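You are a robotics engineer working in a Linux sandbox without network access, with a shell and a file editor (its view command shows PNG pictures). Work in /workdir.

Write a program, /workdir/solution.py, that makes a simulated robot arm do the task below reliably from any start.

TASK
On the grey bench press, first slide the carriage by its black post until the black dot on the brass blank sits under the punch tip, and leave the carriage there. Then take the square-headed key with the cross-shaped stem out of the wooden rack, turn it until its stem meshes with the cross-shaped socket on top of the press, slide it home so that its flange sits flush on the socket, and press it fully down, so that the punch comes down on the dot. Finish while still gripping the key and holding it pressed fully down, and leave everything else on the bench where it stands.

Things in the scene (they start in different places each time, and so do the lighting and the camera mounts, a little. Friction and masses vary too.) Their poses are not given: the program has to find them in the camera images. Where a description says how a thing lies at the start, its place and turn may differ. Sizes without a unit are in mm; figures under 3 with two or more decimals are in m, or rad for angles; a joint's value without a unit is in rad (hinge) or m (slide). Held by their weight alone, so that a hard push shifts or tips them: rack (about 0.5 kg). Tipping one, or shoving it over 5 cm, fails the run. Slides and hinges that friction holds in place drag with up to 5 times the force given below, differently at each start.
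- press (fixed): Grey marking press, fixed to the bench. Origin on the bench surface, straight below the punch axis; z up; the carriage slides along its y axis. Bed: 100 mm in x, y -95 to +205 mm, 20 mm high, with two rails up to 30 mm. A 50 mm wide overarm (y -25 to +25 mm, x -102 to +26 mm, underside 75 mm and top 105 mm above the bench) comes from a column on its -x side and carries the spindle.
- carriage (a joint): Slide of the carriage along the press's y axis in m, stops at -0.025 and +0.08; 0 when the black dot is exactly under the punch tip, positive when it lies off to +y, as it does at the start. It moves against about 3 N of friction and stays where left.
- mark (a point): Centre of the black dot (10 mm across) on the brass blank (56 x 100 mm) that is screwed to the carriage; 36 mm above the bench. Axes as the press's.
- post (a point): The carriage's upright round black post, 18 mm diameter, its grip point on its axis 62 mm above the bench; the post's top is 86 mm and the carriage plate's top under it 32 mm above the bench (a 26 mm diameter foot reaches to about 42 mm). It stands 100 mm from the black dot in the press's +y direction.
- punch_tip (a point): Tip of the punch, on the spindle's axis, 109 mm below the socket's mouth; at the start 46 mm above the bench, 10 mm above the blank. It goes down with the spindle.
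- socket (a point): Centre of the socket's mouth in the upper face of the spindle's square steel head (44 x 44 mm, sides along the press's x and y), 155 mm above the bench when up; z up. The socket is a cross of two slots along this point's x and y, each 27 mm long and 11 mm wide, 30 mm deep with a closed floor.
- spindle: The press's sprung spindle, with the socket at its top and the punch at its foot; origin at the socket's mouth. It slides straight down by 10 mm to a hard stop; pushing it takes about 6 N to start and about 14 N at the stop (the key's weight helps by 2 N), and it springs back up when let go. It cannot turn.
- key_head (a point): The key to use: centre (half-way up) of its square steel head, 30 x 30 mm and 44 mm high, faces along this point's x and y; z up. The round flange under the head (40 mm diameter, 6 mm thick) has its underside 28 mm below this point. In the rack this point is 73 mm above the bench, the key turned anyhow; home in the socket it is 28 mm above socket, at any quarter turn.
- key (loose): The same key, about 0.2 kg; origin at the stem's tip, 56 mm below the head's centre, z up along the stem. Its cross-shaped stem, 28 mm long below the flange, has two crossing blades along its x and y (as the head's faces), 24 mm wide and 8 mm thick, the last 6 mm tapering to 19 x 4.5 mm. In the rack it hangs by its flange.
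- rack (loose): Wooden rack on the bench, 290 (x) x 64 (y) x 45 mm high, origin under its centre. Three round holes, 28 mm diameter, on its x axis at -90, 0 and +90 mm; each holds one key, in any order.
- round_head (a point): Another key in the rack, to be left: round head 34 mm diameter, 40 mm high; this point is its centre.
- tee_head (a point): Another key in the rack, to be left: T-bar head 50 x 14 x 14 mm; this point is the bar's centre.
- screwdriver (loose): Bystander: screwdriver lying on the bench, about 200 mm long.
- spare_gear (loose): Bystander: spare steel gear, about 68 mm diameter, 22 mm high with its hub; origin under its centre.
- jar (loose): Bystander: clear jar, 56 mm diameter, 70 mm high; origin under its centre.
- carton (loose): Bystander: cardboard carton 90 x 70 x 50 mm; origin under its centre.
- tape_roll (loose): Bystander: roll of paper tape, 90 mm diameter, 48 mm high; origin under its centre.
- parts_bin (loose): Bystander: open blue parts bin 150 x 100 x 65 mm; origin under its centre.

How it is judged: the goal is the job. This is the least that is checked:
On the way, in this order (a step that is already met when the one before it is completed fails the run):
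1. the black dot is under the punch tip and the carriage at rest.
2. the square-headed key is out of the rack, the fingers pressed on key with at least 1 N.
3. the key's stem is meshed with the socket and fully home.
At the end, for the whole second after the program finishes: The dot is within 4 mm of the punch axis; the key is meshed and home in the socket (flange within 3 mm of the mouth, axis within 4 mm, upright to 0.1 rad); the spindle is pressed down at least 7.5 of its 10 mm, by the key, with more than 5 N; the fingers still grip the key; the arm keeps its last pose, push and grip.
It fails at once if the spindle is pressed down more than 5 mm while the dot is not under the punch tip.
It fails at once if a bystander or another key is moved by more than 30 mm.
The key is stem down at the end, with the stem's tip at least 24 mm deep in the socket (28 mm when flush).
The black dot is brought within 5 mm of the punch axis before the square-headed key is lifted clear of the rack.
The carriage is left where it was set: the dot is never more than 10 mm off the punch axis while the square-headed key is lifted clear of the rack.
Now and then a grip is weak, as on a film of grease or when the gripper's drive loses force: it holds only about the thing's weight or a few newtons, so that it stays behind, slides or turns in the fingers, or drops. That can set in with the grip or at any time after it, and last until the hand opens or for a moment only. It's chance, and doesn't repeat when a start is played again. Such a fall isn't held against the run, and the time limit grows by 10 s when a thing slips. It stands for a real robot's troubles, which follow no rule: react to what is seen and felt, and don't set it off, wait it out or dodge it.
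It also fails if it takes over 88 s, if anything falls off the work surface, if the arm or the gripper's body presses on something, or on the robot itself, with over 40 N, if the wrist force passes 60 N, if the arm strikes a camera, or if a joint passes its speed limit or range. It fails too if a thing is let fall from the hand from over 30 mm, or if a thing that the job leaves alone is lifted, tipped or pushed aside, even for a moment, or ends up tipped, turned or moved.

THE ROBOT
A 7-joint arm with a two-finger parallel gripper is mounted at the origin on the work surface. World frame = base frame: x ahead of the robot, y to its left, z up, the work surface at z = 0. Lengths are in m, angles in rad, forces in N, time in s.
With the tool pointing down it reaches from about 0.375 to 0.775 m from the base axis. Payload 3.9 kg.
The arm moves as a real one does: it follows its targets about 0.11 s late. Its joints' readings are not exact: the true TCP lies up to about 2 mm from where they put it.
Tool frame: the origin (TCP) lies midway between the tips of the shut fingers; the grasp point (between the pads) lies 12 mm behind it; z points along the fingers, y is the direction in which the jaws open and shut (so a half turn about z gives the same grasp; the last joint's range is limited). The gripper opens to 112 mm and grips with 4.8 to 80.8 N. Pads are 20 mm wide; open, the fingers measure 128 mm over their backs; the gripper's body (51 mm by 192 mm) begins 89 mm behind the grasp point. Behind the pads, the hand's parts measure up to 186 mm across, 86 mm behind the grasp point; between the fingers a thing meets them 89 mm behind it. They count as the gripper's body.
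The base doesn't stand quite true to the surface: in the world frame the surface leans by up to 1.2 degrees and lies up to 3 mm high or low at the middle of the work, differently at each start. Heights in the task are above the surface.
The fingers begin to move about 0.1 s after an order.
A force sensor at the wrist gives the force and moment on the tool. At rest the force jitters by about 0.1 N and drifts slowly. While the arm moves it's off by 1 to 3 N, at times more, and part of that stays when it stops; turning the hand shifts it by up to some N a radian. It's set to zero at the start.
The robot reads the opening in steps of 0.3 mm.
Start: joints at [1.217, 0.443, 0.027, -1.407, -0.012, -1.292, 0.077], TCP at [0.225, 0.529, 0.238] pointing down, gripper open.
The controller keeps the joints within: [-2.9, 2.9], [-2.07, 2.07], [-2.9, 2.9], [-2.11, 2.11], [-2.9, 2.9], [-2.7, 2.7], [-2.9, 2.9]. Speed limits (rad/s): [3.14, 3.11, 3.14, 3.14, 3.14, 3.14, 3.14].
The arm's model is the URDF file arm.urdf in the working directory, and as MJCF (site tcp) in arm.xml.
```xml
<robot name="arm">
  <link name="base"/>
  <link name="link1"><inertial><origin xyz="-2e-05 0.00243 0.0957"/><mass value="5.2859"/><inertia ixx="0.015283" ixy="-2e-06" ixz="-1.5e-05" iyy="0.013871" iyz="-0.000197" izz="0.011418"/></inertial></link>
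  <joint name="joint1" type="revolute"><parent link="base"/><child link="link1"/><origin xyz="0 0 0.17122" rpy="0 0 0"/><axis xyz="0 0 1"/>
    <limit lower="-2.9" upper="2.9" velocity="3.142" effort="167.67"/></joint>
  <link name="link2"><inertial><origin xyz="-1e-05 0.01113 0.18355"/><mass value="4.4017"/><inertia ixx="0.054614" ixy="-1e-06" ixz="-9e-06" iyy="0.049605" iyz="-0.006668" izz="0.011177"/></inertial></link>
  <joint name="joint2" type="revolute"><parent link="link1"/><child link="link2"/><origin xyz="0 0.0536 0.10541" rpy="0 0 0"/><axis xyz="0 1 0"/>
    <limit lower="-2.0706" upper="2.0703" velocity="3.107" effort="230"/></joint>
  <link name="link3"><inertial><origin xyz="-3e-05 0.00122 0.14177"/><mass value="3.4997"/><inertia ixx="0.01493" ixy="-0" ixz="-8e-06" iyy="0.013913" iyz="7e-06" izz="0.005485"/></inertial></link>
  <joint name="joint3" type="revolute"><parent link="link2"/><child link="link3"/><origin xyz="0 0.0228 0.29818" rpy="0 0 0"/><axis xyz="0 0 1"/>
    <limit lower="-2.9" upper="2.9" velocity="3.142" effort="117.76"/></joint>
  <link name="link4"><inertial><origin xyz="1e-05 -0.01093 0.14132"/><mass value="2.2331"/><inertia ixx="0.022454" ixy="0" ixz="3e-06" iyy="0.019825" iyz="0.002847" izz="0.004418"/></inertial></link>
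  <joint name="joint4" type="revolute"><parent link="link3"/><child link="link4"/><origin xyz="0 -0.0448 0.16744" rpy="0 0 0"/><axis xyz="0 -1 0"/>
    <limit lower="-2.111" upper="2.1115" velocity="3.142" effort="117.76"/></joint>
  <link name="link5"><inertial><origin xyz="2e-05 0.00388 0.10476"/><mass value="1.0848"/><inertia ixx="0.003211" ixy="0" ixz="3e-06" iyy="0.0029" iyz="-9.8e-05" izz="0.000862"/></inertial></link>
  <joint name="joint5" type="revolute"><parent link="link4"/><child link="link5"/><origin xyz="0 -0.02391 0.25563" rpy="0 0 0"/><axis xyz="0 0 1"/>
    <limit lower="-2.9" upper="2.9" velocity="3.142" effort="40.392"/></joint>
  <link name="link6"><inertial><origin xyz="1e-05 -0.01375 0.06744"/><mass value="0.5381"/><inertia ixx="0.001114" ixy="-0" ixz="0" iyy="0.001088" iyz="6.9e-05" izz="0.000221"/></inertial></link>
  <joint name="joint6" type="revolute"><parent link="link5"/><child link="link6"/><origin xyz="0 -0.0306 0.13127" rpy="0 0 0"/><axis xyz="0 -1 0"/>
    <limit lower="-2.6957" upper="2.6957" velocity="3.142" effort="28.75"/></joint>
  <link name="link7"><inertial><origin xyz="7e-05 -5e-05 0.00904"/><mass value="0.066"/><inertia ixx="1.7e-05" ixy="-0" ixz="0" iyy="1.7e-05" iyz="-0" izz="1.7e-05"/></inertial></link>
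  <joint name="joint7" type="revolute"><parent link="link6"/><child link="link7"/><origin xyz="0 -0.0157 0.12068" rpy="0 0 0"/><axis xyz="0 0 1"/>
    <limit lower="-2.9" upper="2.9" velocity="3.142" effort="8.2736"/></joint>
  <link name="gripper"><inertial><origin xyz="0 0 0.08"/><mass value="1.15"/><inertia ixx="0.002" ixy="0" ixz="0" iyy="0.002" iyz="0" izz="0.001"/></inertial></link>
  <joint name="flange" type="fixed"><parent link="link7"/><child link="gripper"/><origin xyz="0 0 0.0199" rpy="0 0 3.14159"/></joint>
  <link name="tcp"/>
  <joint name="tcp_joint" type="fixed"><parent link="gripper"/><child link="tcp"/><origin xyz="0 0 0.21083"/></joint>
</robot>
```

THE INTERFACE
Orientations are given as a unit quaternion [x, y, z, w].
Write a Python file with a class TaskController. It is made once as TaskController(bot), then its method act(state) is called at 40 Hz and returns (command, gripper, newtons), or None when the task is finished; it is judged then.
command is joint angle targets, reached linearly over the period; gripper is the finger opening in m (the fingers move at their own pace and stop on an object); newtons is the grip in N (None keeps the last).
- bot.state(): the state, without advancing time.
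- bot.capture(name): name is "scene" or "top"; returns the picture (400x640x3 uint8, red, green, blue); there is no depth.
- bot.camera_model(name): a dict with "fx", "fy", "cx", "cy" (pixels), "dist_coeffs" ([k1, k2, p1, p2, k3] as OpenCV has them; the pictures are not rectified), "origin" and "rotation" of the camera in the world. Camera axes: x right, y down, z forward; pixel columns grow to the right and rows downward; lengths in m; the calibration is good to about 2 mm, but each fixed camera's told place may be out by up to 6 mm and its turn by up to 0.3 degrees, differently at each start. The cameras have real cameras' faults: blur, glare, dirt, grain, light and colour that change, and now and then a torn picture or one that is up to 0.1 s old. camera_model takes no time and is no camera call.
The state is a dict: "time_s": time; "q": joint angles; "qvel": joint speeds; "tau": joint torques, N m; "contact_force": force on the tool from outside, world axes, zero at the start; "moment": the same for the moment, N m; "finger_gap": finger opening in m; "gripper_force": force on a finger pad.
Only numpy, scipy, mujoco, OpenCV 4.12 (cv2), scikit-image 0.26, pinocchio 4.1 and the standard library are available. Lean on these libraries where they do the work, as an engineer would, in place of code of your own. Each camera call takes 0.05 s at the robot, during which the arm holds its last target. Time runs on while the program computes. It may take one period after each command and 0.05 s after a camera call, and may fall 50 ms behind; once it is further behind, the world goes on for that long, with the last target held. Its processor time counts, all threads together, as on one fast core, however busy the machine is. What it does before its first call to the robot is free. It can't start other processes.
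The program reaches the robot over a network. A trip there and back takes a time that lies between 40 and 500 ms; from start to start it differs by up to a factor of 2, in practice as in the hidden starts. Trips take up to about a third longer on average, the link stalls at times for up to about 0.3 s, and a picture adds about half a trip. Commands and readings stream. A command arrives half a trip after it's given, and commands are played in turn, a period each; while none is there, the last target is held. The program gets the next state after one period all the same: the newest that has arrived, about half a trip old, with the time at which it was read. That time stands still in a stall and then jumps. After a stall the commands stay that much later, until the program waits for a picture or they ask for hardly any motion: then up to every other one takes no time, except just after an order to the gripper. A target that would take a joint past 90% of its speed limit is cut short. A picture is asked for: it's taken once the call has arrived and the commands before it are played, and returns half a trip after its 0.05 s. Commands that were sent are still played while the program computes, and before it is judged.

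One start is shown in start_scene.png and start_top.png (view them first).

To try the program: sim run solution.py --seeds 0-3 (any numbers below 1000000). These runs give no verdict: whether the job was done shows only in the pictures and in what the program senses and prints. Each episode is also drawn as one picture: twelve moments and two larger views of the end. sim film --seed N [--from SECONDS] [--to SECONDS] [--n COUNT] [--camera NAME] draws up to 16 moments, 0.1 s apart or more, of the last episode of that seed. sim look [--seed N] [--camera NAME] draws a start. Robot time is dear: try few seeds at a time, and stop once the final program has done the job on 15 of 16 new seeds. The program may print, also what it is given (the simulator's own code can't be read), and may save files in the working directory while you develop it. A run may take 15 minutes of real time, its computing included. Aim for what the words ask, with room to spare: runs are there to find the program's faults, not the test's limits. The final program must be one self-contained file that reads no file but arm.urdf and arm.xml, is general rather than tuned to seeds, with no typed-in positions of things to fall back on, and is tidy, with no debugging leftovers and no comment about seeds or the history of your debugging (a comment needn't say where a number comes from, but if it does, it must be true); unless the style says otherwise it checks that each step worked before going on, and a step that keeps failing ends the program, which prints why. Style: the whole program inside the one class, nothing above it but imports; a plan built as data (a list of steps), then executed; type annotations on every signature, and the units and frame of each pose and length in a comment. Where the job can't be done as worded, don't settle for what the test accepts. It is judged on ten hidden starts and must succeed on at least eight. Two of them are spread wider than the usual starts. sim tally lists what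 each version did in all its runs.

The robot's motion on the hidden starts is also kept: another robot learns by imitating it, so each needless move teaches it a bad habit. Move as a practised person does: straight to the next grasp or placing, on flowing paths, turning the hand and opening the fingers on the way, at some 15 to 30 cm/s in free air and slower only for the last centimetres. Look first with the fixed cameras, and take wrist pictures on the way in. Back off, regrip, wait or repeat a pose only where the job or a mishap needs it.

View /workdir/start_scene.png

View /workdir/start_top.png

```bash
cd /workdir; ls -la; cat arm.xml; sim --help; nproc; python -V
```

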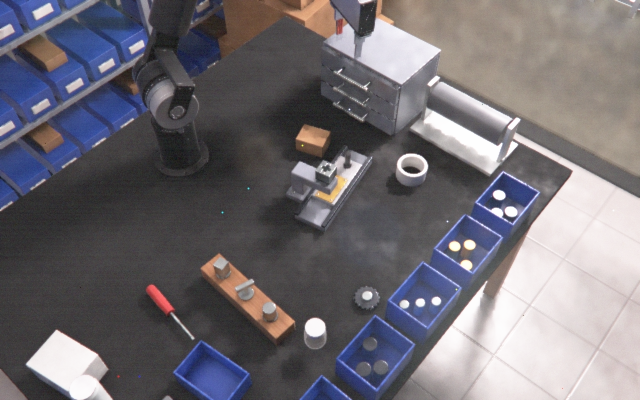

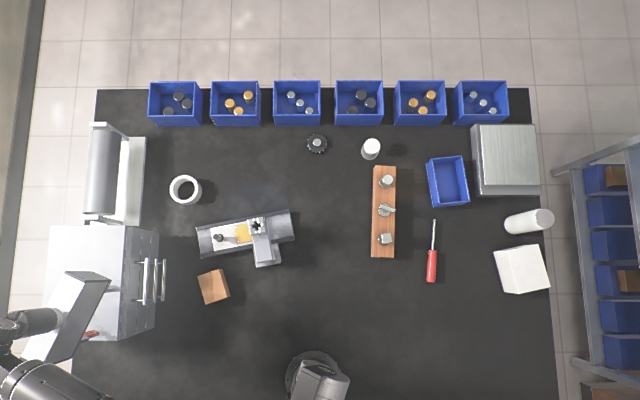

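```text
total 716
drwxr-xr-x  3 agent agent   4096 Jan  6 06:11 .
drwxr-xr-x 23 root  root    4096 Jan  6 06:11 ..
-rw-r--r--  1 agent agent   3468 Jan  1  1970 arm.urdf
-rw-r--r--  1 agent agent   2406 Jan  1  1970 arm.xml
drwxr-xr-x  2 agent agent   4096 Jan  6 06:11 pics
-rw-r--r--  1 agent agent 412996 Jan  1  1970 start_scene.png
-rw-r--r--  1 agent agent 298809 Jan  1  1970 start_top.png
<mujoco model="arm">
  <compiler angle="radian" eulerseq="XYZ"/>
  <worldbody>
    <body name="link1" pos="0 0 0.17122" euler="0 0 0">
      <joint name="joint1" axis="0 0 1" range="-2.9 2.9" armature="4.43"/>
      <inertial pos="-2e-05 0.00243 0.0957" mass="5.2859" fullinertia="0.015283 0.013871 0.011418 -2e-06 -1.5e-05 -0.000197"/>
      <body name="link2" pos="0 0.0536 0.10541" euler="0 0 0">
        <joint name="joint2" axis="0 1 0" range="-2.0706 2.0703" armature="7.36"/>
        <inertial pos="-1e-05 0.01113 0.18355" mass="4.4017" fullinertia="0.054614 0.049605 0.011177 -1e-06 -9e-06 -0.006668"/>
        <body name="link3" pos="0 0.0228 0.29818" euler="0 0 0">
          <joint name="joint3" axis="0 0 1" range="-2.9 2.9" armature="2.54"/>
          <inertial pos="-3e-05 0.00122 0.14177" mass="3.4997" fullinertia="0.01493 0.013913 0.005485 -0 -8e-06 7e-06"/>
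          <body name="link4" pos="0 -0.0448 0.16744" euler="0 0 0">
            <joint name="joint4" axis="0 -1 0" range="-2.111 2.1115" armature="1.55"/>
            <inertial pos="1e-05 -0.01093 0.14132" mass="2.2331" fullinertia="0.022454 0.019825 0.004418 0 3e-06 0.002847"/>
            <body name="link5" pos="0 -0.02391 0.25563" euler="0 0 0">
              <joint name="joint5" axis="0 0 1" range="-2.9 2.9" armature="0.265"/>
              <inertial pos="2e-05 0.00388 0.10476" mass="1.0848" fullinertia="0.003211 0.0029 0.000862 0 3e-06 -9.8e-05"/>
              <body name="link6" pos="0 -0.0306 0.13127" euler="0 0 0">
                <joint name="joint6" axis="0 -1 0" range="-2.6957 2.6957" armature="0.163"/>
                <inertial pos="1e-05 -0.01375 0.06744" mass="0.5381" fullinertia="0.001114 0.001088 0.000221 -0 0 6.9e-05"/>
                <body name="link7" pos="0 -0.0157 0.12068" euler="0 0 0">
                  <joint name="joint7" axis="0 0 1" range="-2.9 2.9" armature="0.0205"/>
                  <inertial pos="7e-05 -5e-05 0.00904" mass="0.066" fullinertia="1.7e-05 1.7e-05 1.7e-05 -0 0 -0"/>
                  <body name="gripper" pos="0 0 0.0199" euler="0 0 3.14159">
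                    <inertial pos="0 0 0.080" mass="1.15" diaginertia="0.002 0.002 0.001"/>
                    <site name="tcp" pos="0 0 0.21083"/>
                  </body>
                </body>
              </body>
            </body>
          </body>
        </body>
      </body>
    </body>
  </worldbody>
</mujoco>usage: sim [-h] {run,look,film,tally} ...

positional arguments:
  {run,look,film,tally}

options:
  -h, --help            show this help message and exit
4
Python 3.13.15
```

```bash
cd /workdir; sim run --help; sim look --help; sim film --help; sim tally --help; ls pics
mkdir -p dev data
cat > dev/grab.py <<'E'
import numpy as np, pickle, time, os
class TaskController:
    def __init__(s, bot):
        s.bot=bot
        st=bot.state(); print(st)
        d={'state':st,'cam':{},'img':{'top':[],'scene':[]}}
        for n in('top','scene'):
            d['cam'][n]=bot.camera_model(n)
        print(d['cam'])
        for i in range(3):
            for n in('top','scene'):
                d['img'][n].append(bot.capture(n)); print(bot.state()['time_s'])
        pickle.dump(d,open('/workdir/data/g_%d.pkl'%time.time_ns(),'wb'))
    def act(s,state): return None
E
time sim run dev/grab.py --seeds 0-1; ls data pics
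```

```text
usage: sim run [-h] [--seeds SEEDS] [--film] program

positional arguments:
  program

options:
  -h, --help     show this help message and exit
  --seeds SEEDS
  --film
usage: sim look [-h] [--seed SEED] [--camera CAMERA]

options:
  -h, --help       show this help message and exit
  --seed SEED
  --camera CAMERA
usage: sim film [-h] [--seed SEED] [--from START] [--to STOP] [--n N]
                [--camera CAMERA]

options:
  -h, --help       show this help message and exit
  --seed SEED
  --from START
  --to STOP
  --n N
  --camera CAMERA
usage: sim tally [-h] [program]

positional arguments:
  program

options:
  -h, --help  show this help message and exit
seed 0: ran (3.65 s)
  peaks (forces smoothed over 0.04 s; joint_speed as a share of its limit): {'wrist_N': 0.03, 'joint_speed': 0.0}
  printed:
    {'time_s': 0.0, 'q': array([ 1.2169002 ,  0.44353266,  0.02749501, -1.40802363, -0.01210056,
           -1.29159733,  0.07700535]), 'qvel': array([-0.0007197 , -0.00031548, -0.00061669,  0.0002928 ,  0.00070251,
            0.00083613,  0.00023177]), 'tau': array([-1.04963654e-01, -3.32279289e+01, -1.59307851e+00,  1.29256418e+01,
           -7.18606220e-01, -4.21649212e-02,  1.21487504e-02]), 'contact_force': array([0., 0., 0.]), 'moment': array([-0.00246701, -0.00159576, -0.00371078]), 'gripper_force': 0.0, 'finger_gap': 0.112068}
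    {'top': {'fx': 393.66, 'fy': 392.64, 'cx': 311.07, 'cy': 201.75, 'dist_coeffs': array([-0.05142,  0.05377, -0.00019,  0.00067, -0.01749]), 'origin': array([ 0.33353399, -0.00235418,  1.24127686]), 'rotation': array([-0.70173201,  0.70743526, -0.0564783 ,  0.06259177])}, 'scene': {'fx': 605.8, 'fy': 605.8, 'cx': 314.7, 'cy': 211.4, 'dist_coeffs': array([0.0078, 0.    , 0.    , 0.    , 0.    ]), 'origin': array([ 1.12527174, -0.6834634 ,  1.44956404]), 'rotation': array([ 0.89097708,  0.34003849, -0.10337042, -0.28257428])}}
    0.2583
    0.6667
    1.0333
    1.375
    1.8083
    2.2333
seed 1: ran (3.99 s)
  peaks (forces smoothed over 0.04 s; joint_speed as a share of its limit): {'wrist_N': 0.15, 'joint_speed': 0.0}
  printed:
    {'time_s': 0.0, 'q': array([ 1.21691991,  0.44352396,  0.02749633, -1.40802146, -0.01209465,
           -1.29159956,  0.07699877]), 'qvel': array([-0.00067402, -0.00017747,  0.00084644,  0.00031471,  0.00019826,
            0.00092639,  0.00036313]), 'tau': array([-5.63497493e-01, -3.26145254e+01, -1.69464818e+00,  1.78447103e+01,
           -7.41982211e-01,  1.14671246e-02,  1.19708046e-02]), 'contact_force': array([0., 0., 0.]), 'moment': array([ 0.00366183, -0.00837811,  0.00247875]), 'gripper_force': 0.0, 'finger_gap': 0.112068}
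    {'top': {'fx': 393.66, 'fy': 392.64, 'cx': 311.07, 'cy': 201.75, 'dist_coeffs': array([-0.05142,  0.05377, -0.00019,  0.00067, -0.01749]), 'origin': array([0.33649581, 0.0234197 , 1.26280532]), 'rotation': array([-0.69767536,  0.7118894 , -0.05641222,  0.05727329])}, 'scene': {'fx': 605.8, 'fy': 605.8, 'cx': 314.7, 'cy': 211.4, 'dist_coeffs': array([0.0078, 0.    , 0.    , 0.    , 0.    ]), 'origin': array([ 1.15092655, -0.68715083,  1.40680488]), 'rotation': array([ 0.8905711 ,  0.33058694, -0.11218337, -0.29156523])}}
    0.2917
    0.7833
    1.2333
    1.6417
    2.1083
    2.575
2 run
data:
g_1799215921047648796.pkl
g_1799215922238811903.pkl

pics:

real	0m16.301s
user	0m0.063s
sys	0m0.009s
```

```bash
cd /workdir; sim look --seed 1; sim look --seed 1 --camera top; ls -la pics . ; sed -i 's/print(st)/pass/; s/print(d\[.cam.\])/pass/; s/; print(bot.state()\[.time_s.\])//; s/range(3)/range(2)/' dev/grab.py; time sim run dev/grab.py --seeds 2-15 | tail -5; ls data
```

```text
picture: /workdir/pics/look_1.png
picture: /workdir/pics/look_2.png
.:
total 724
drwxr-xr-x  5 agent agent   4096 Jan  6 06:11 .
drwxr-xr-x 23 root  root    4096 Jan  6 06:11 ..
-rw-r--r--  1 agent agent   3468 Jan  1  1970 arm.urdf
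-rw-r--r--  1 agent agent   2406 Jan  1  1970 arm.xml
drwxr-xr-x  2 agent agent   4096 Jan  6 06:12 data
drwxr-xr-x  2 agent agent   4096 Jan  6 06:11 dev
drwxr-xr-x  2 agent agent   4096 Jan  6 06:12 pics
-rw-r--r--  1 agent agent 412996 Jan  1  1970 start_scene.png
-rw-r--r--  1 agent agent 298809 Jan  1  1970 start_top.png

pics:
total 676
drwxr-xr-x 2 agent agent   4096 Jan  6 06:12 .
drwxr-xr-x 5 agent agent   4096 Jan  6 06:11 ..
-rw-r--r-- 1 agent agent 378375 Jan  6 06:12 look_1.png
-rw-r--r-- 1 agent agent 301737 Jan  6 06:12 look_2.png
seed 14: ran (2.46 s)
  peaks (forces smoothed over 0.04 s; joint_speed as a share of its limit): {'wrist_N': 0.03, 'joint_speed': 0.0}
seed 15: ran (2.78 s)
  peaks (forces smoothed over 0.04 s; joint_speed as a share of its limit): {'wrist_N': 0.14, 'joint_speed': 0.0}
14 run
g_1799215921047648796.pkl
g_1799215922238811903.pkl
g_1799215942603671427.pkl
g_1799215943368505629.pkl
g_1799215943453123003.pkl
g_1799215944141887989.pkl
g_1799215953793541385.pkl
g_1799215954514466978.pkl
g_1799215954592545757.pkl
g_1799215955895432333.pkl
g_1799215965520883885.pkl
g_1799215965830628807.pkl
g_1799215966041132162.pkl
g_1799215968134725553.pkl
g_1799215974082827672.pkl
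g_1799215976487336596.pkl

real	0m45.367s
user	0m0.069s
sys	0m0.030s
```

```bash
cd /workdir; cat > dev/common.py <<'E'
import numpy as np, pickle, glob, cv2
from scipy.spatial.transform import Rotation as Rot
def load(): return [pickle.load(open(f,'rb')) for f in sorted(glob.glob('/workdir/data/g_*.pkl'))]
def proj(c,P):
    R=Rot.from_quat(c['rotation']).as_matrix()
    p=(np.asarray(P,float).reshape(-1,3)-c['origin'])@R
    K=np.array([[c['fx'],0,c['cx']],[0,c['fy'],c['cy']],[0,0,1]])
    return cv2.projectPoints(p,np.zeros(3),np.zeros(3),K,np.array(c['dist_coeffs']))[0].reshape(-1,2)
def save(n,im): cv2.imwrite('/workdir/pics/'+n+'.png',im[...,::-1])
def tile(ims,n):
    ims=list(ims)
    while len(ims)%n: ims.append(np.zeros_like(ims[0]))
    return np.vstack([np.hstack(ims[i:i+n]) for i in range(0,len(ims),n)])
E
cat > dev/v1.py <<'E'
from common import *
D=load()
save('tops',tile([d['img']['top'][0][70:370,100:560] for d in D],4))
save('scenes',tile([d['img']['scene'][0][70:400,100:560] for d in D],4))
E
cd dev; python v1.py
```

View /workdir/pics/tops.png

View /workdir/pics/scenes.png

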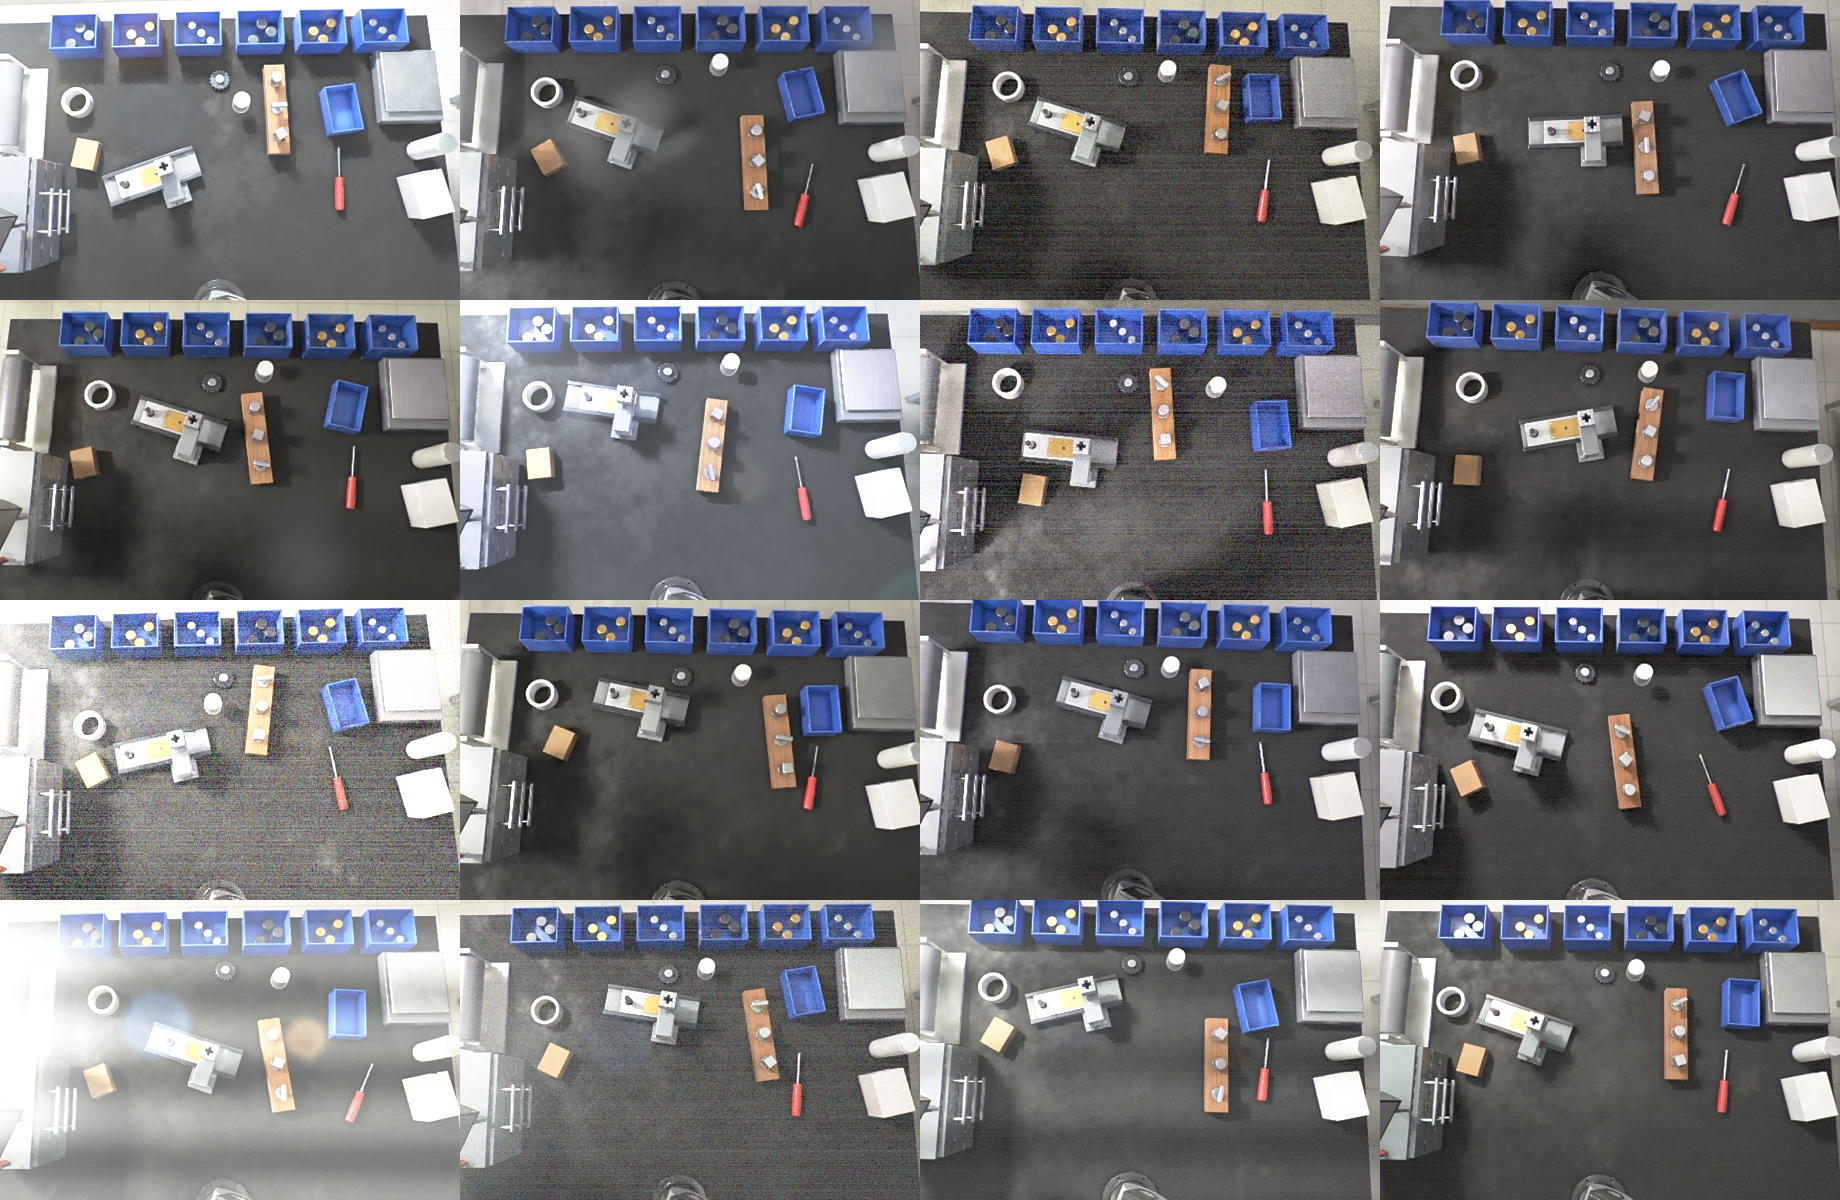

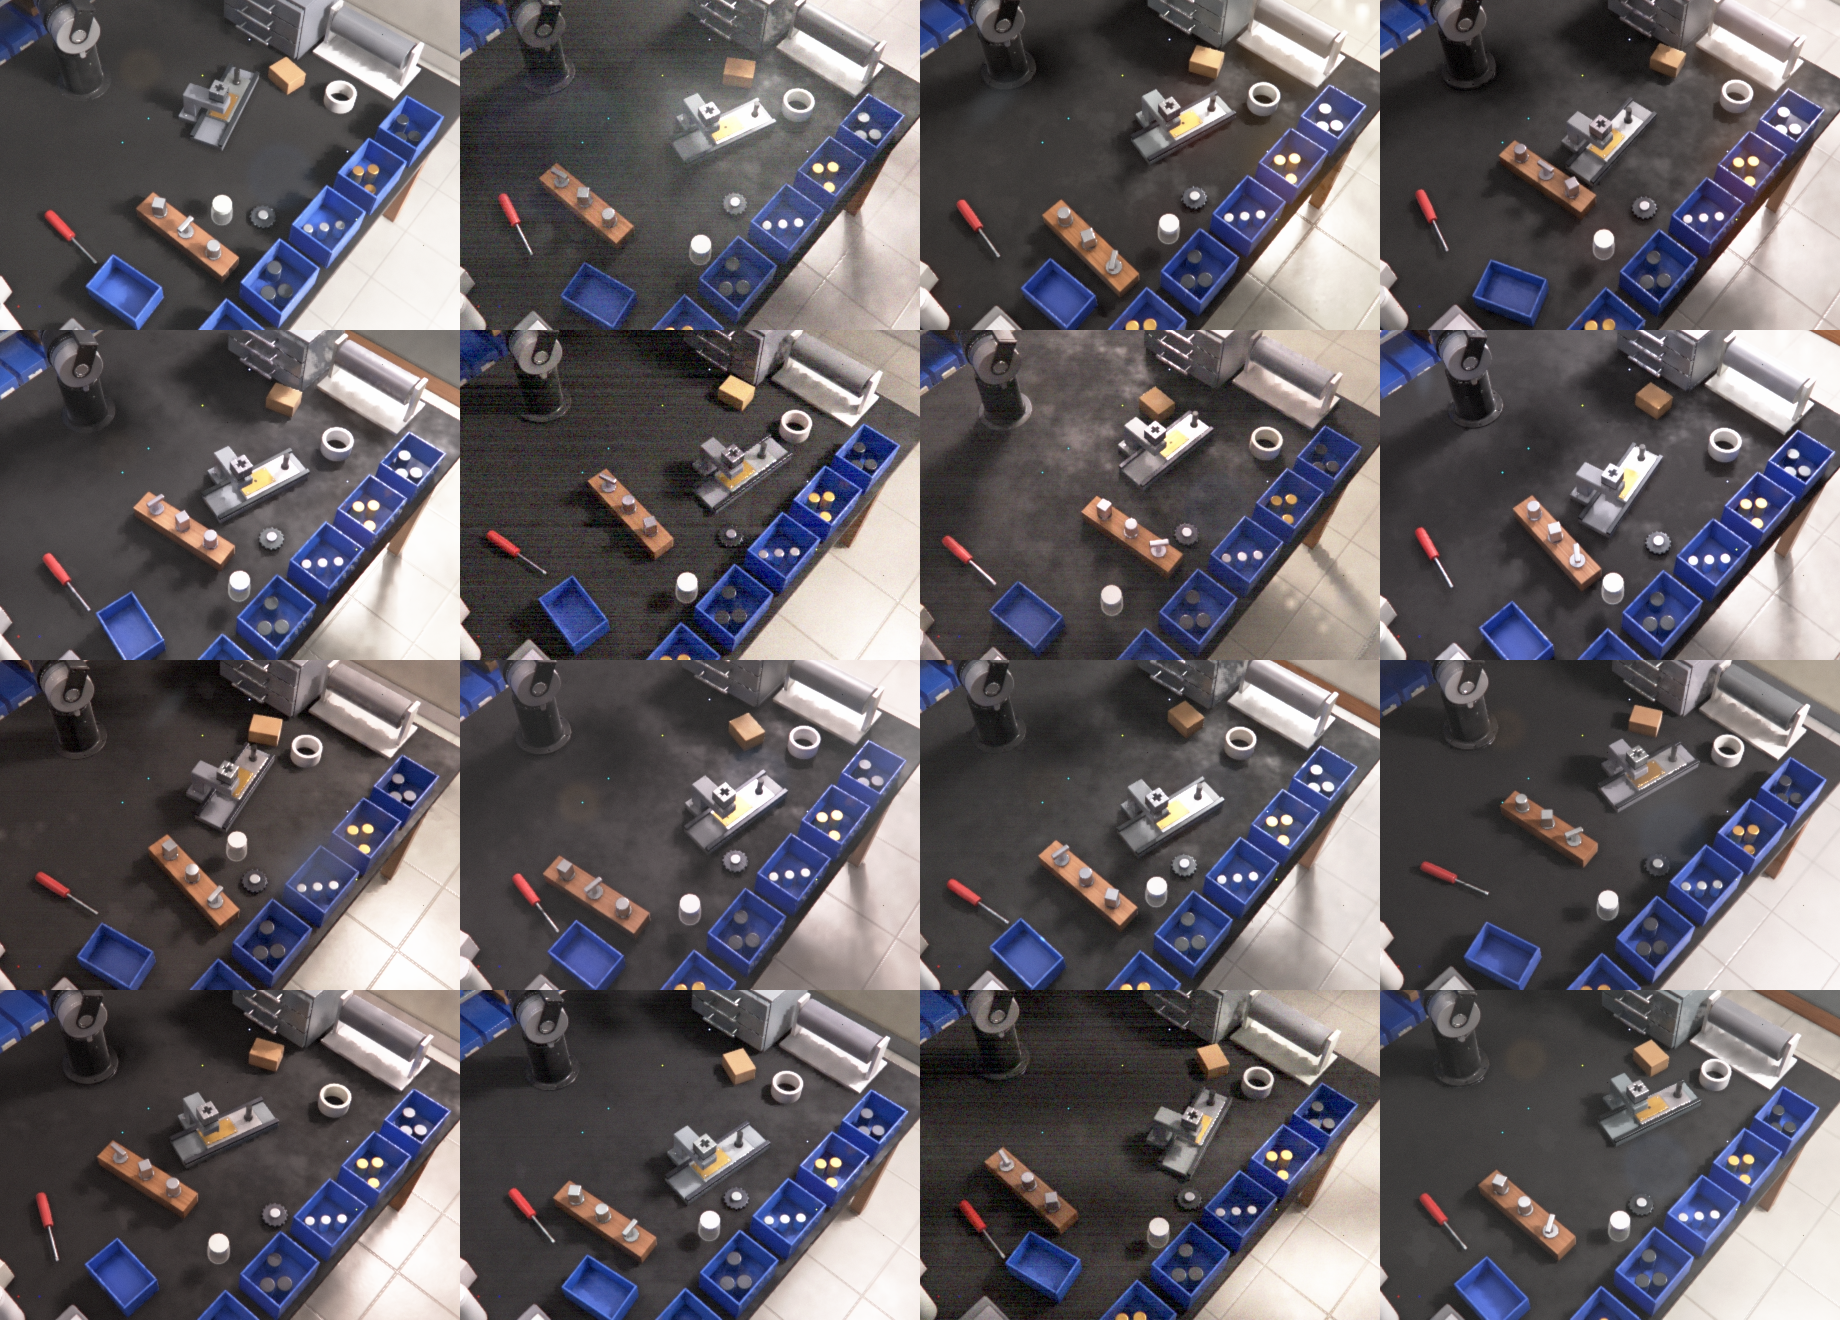

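```bash
cd /workdir/dev; cat > v2.py <<'E'
from common import *
D=load()
def crop(d,n,c,w,h,s=6):
    im=np.mean(d['img'][n],0).astype(np.uint8)
    return cv2.resize(im[c[1]-h//2:c[1]+h//2,c[0]-w//2:c[0]+w//2],None,fx=s,fy=s,interpolation=cv2.INTER_CUBIC)
save('z',tile([crop(D[3],'top',(295,205),130,110,7),crop(D[3],'scene',(330,205),130,110,7),crop(D[7],'top',(290,200),130,110,7),crop(D[7],'scene',(335,228),130,110,7)],2))
save('z2',tile([crop(D[3],'top',(365,218),110,110,8),crop(D[3],'scene',(266,245),110,110,8),crop(D[7],'top',(367,205),110,110,8),crop(D[7],'scene',(277,280),110,110,8)],2))
E
python v2.py
```

View /workdir/pics/z.png

View /workdir/pics/z2.png

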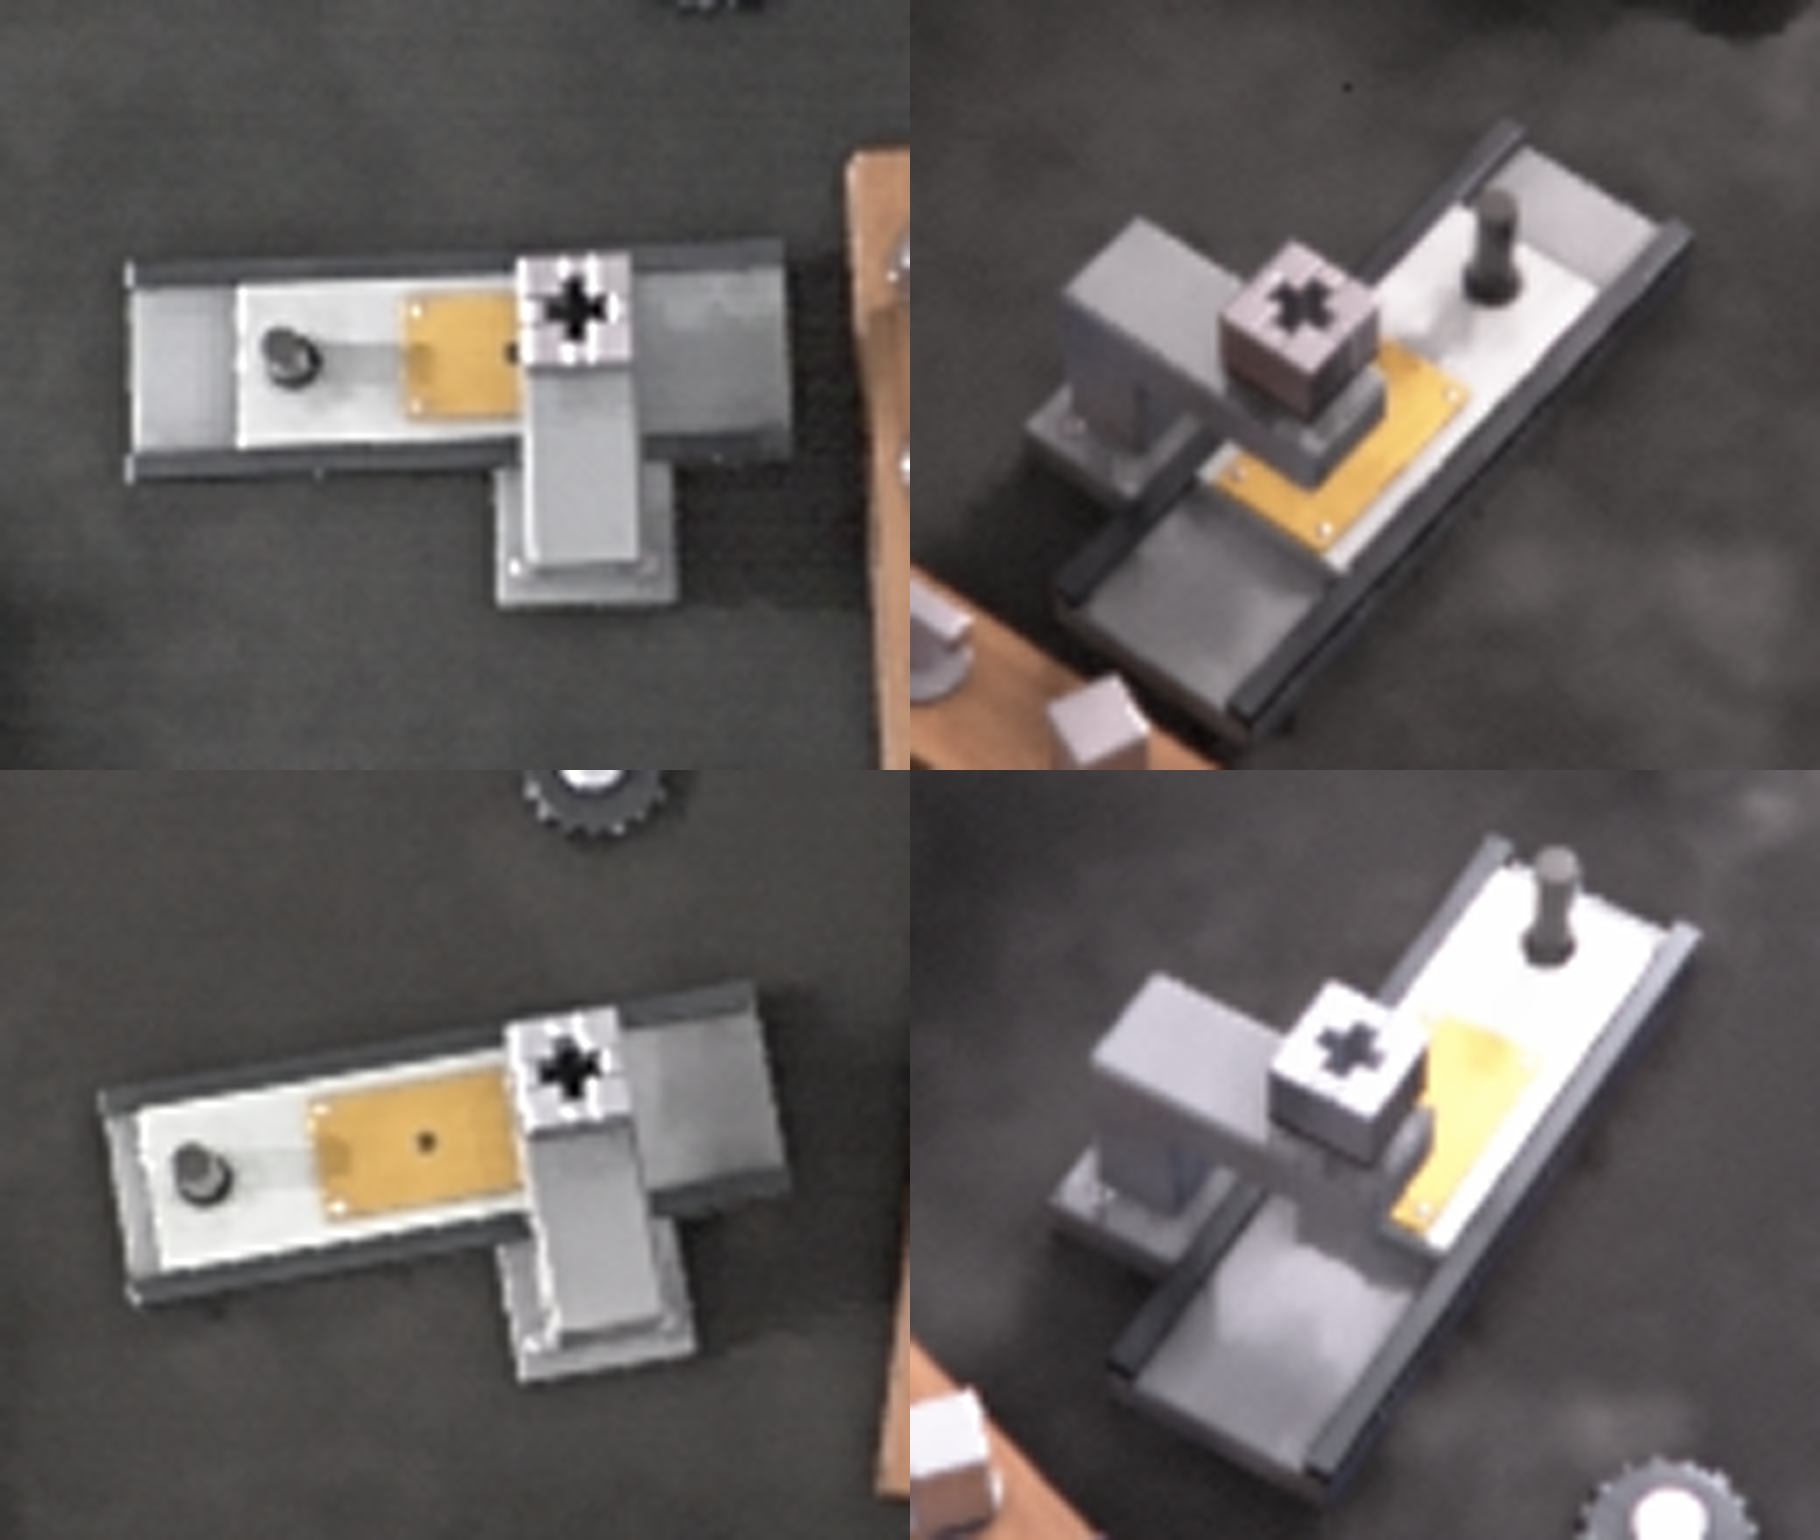

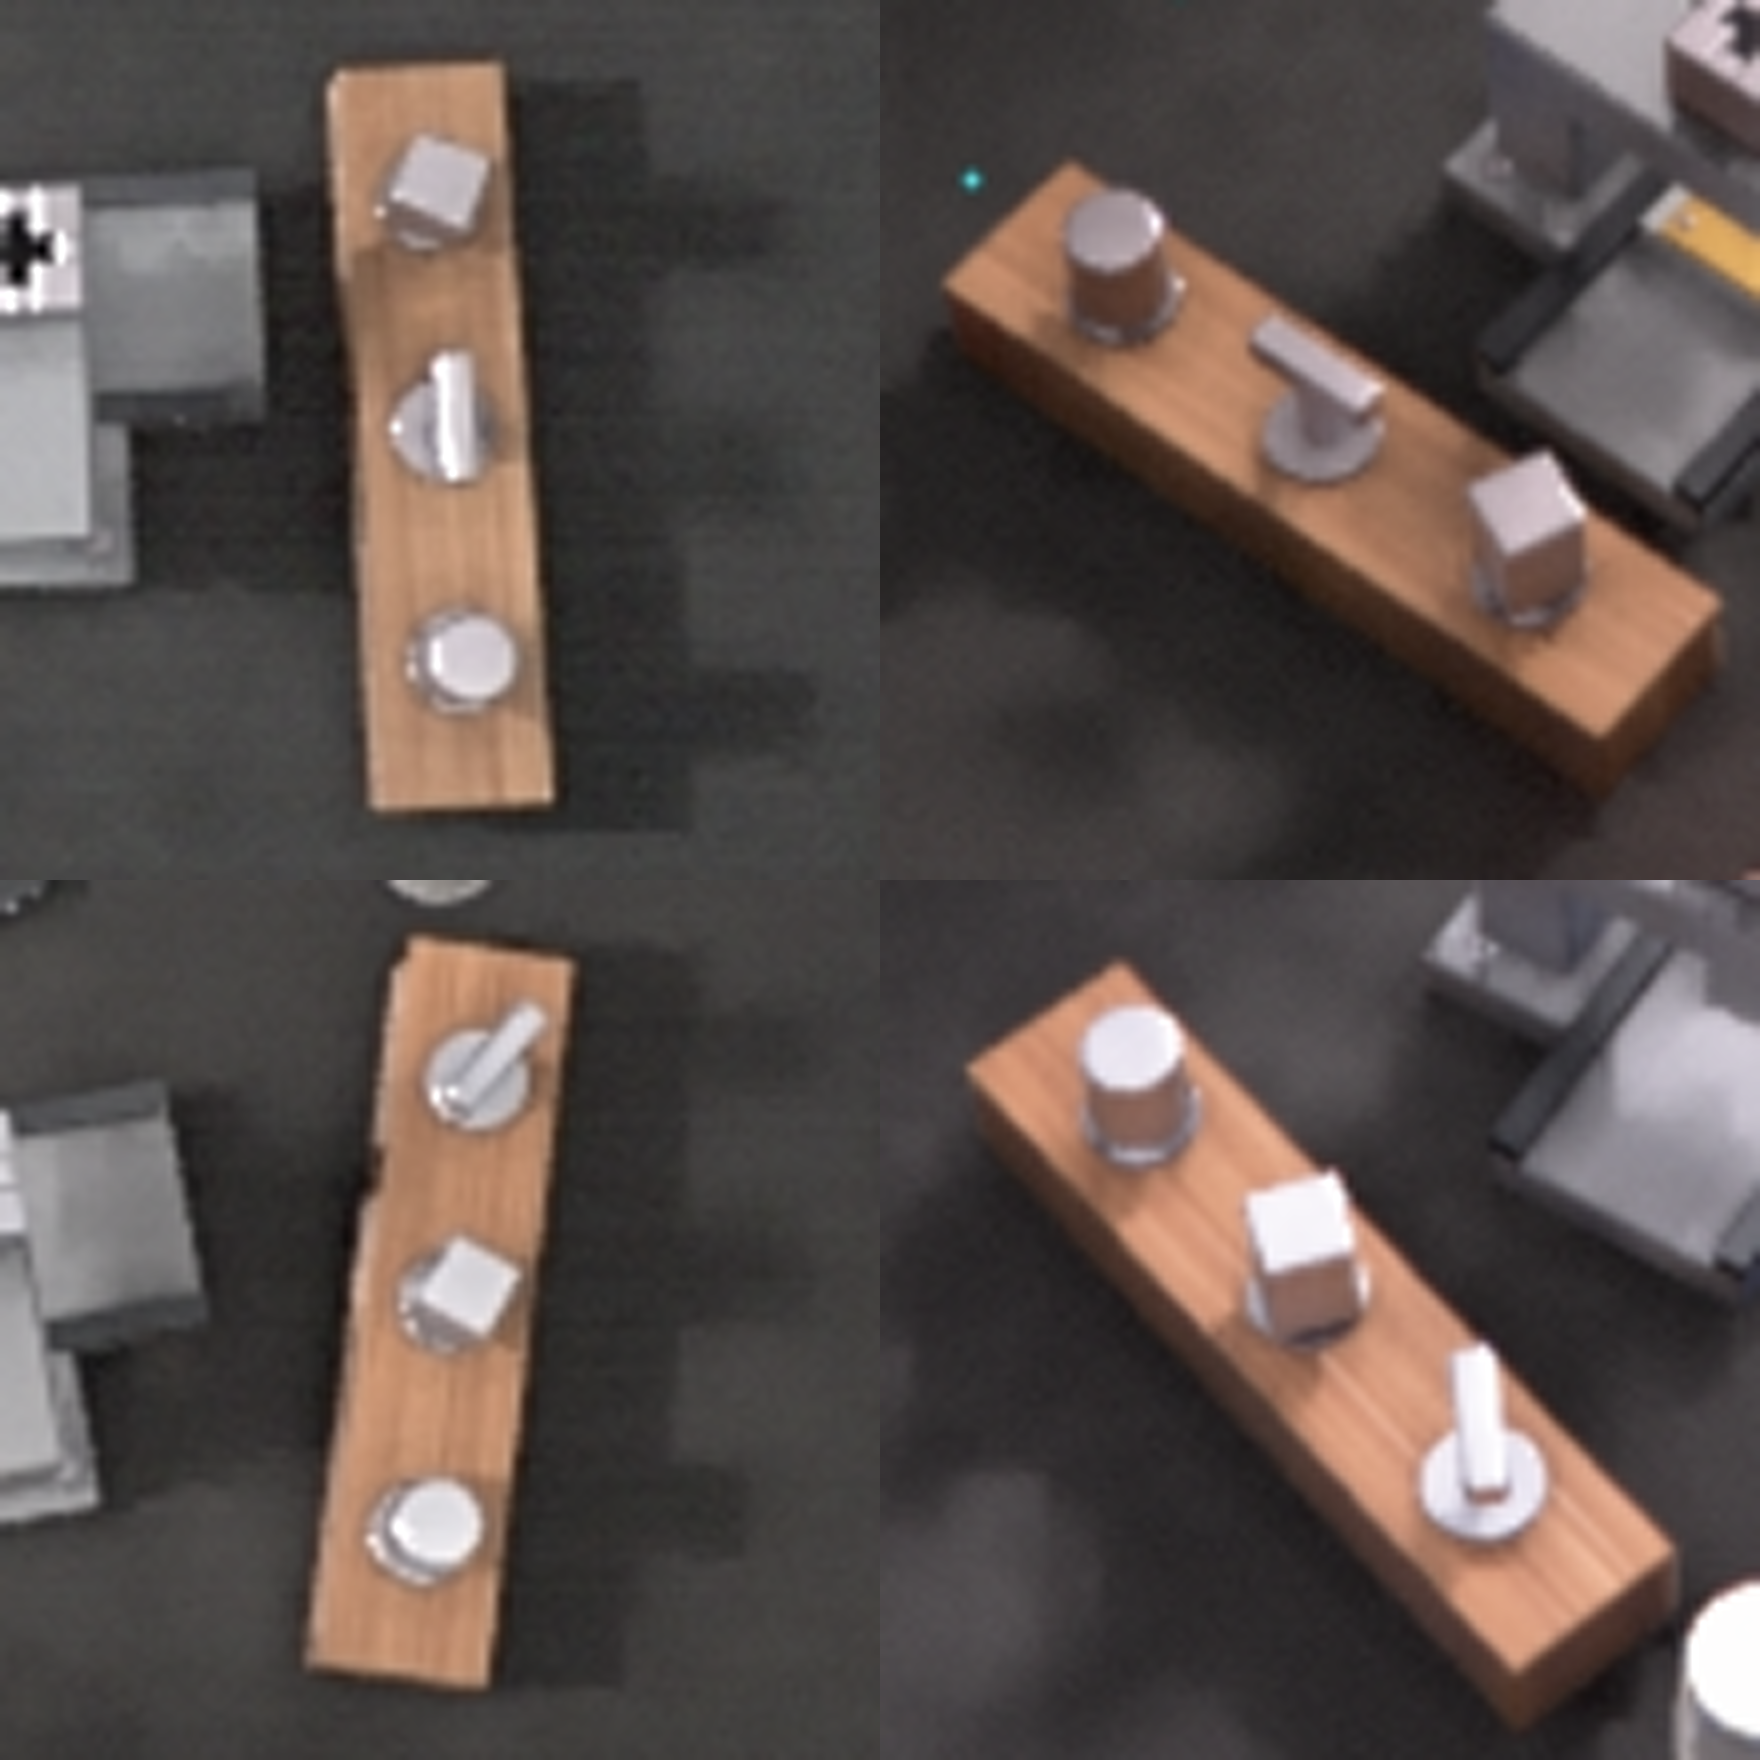

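```bash
cd /workdir/dev; cat > v3.py <<'E'
from common import *
import time
D=load()
def ortho(d,n,z,x0,y0,nx,ny,res,yaw=0,im=None):
    g=np.stack(np.meshgrid(np.arange(nx)*res,np.arange(ny)*res,indexing='ij'),-1).reshape(-1,2)
    c,s=np.cos(yaw),np.sin(yaw)
    g=g@np.array([[c,s],[-s,c]])+[x0,y0]
    uv=proj(d['cam'][n],np.c_[g,np.full(len(g),z)]).reshape(nx,ny,2).astype(np.float32)
    if im is None: im=np.mean(d['img'][n],0).astype(np.float32)
    return cv2.remap(im,uv,None,cv2.INTER_CUBIC)
if __name__=='__main__':
  res=.002
  for i,d in enumerate(D):
    out=[]
    for n in('top','scene'):
        o=ortho(d,n,.155,.25,-.5,300,500,res,im=d['img'][n][0].astype(np.float32)).mean(2)
        best=None
        S=[]
        for a in np.radians(np.arange(0,90,15)):
            u,v=np.meshgrid(np.arange(-9,10)*2,np.arange(-9,10)*2,indexing='ij')
            p,q=abs(u*np.cos(a)+v*np.sin(a)),abs(-u*np.sin(a)+v*np.cos(a))
            t=np.clip(np.maximum(np.maximum(p,q)-13.5,np.minimum(p,q)-5.5)/4,-.5,.5).astype(np.float32)
            S.append(cv2.matchTemplate(o,t,cv2.TM_CCOEFF_NORMED))
        S=np.array(S);m=S.max(0);k=np.unravel_index(m.argmax(),m.shape)
        m2=m.copy();m2[max(0,k[0]-8):k[0]+8,max(0,k[1]-8):k[1]+8]=0
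        out+=[.25+(k[0]+9)*res,-.5+(k[1]+9)*res,m.max(),m2.max()]
    print(i,np.round(out,3), [round(float(np.std(d['img'][n][0][150:350,200:450].astype(float)-d['img'][n][1][150:350,200:450])),1) for n in('top','scene')])
E
python v3.py
```

```text
0 [0.422 0.16  0.911 0.804 0.428 0.152 0.93  0.768] [1.7, 3.8]
1 [ 0.544  0.132  0.893  0.657  0.79  -0.47   1.     1.   ] [1.7, 7.6]
2 [ 0.55   0.128  0.912  0.701  0.81  -0.474  1.     1.   ] [13.3, 3.0]
3 [0.52  0.032 0.909 0.793 0.522 0.03  0.957 0.734] [3.8, 3.7]
4 [ 0.556  0.082  0.922  0.712  0.748 -0.476  1.     1.   ] [3.0, 3.6]
5 [0.622 0.144 0.899 0.736 0.622 0.14  0.799 0.752] [1.3, 11.3]
6 [ 0.484  0.148  0.935  0.69   0.824 -0.444  1.     0.94 ] [15.5, 5.6]
7 [ 0.56   0.02   0.901  0.822  0.788 -0.48   1.     1.   ] [7.1, 2.3]
8 [ 0.512  0.12   0.871  0.701  0.788 -0.452  1.     1.   ] [21.2, 3.1]
9 [0.624 0.08  0.947 0.782 0.62  0.086 0.951 0.758] [1.6, 2.5]
10 [0.598 0.042 0.931 0.738 0.602 0.05  0.948 0.764] [4.2, 2.9]
11 [0.514 0.192 0.946 0.667 0.524 0.182 0.801 0.75 ] [3.9, 2.6]
12 [0.456 0.038 0.841 0.721 0.458 0.03  0.879 0.732] [22.9, 2.5]
13 [0.612 0.03  0.92  0.757 0.61  0.024 0.952 0.741] [11.2, 3.2]
14 [ 0.63   0.146  0.931  0.743  0.82  -0.458  1.     0.909] [8.0, 19.6]
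15 [0.534 0.196 0.935 0.758 0.538 0.194 0.888 0.753] [2.8, 2.3]
```

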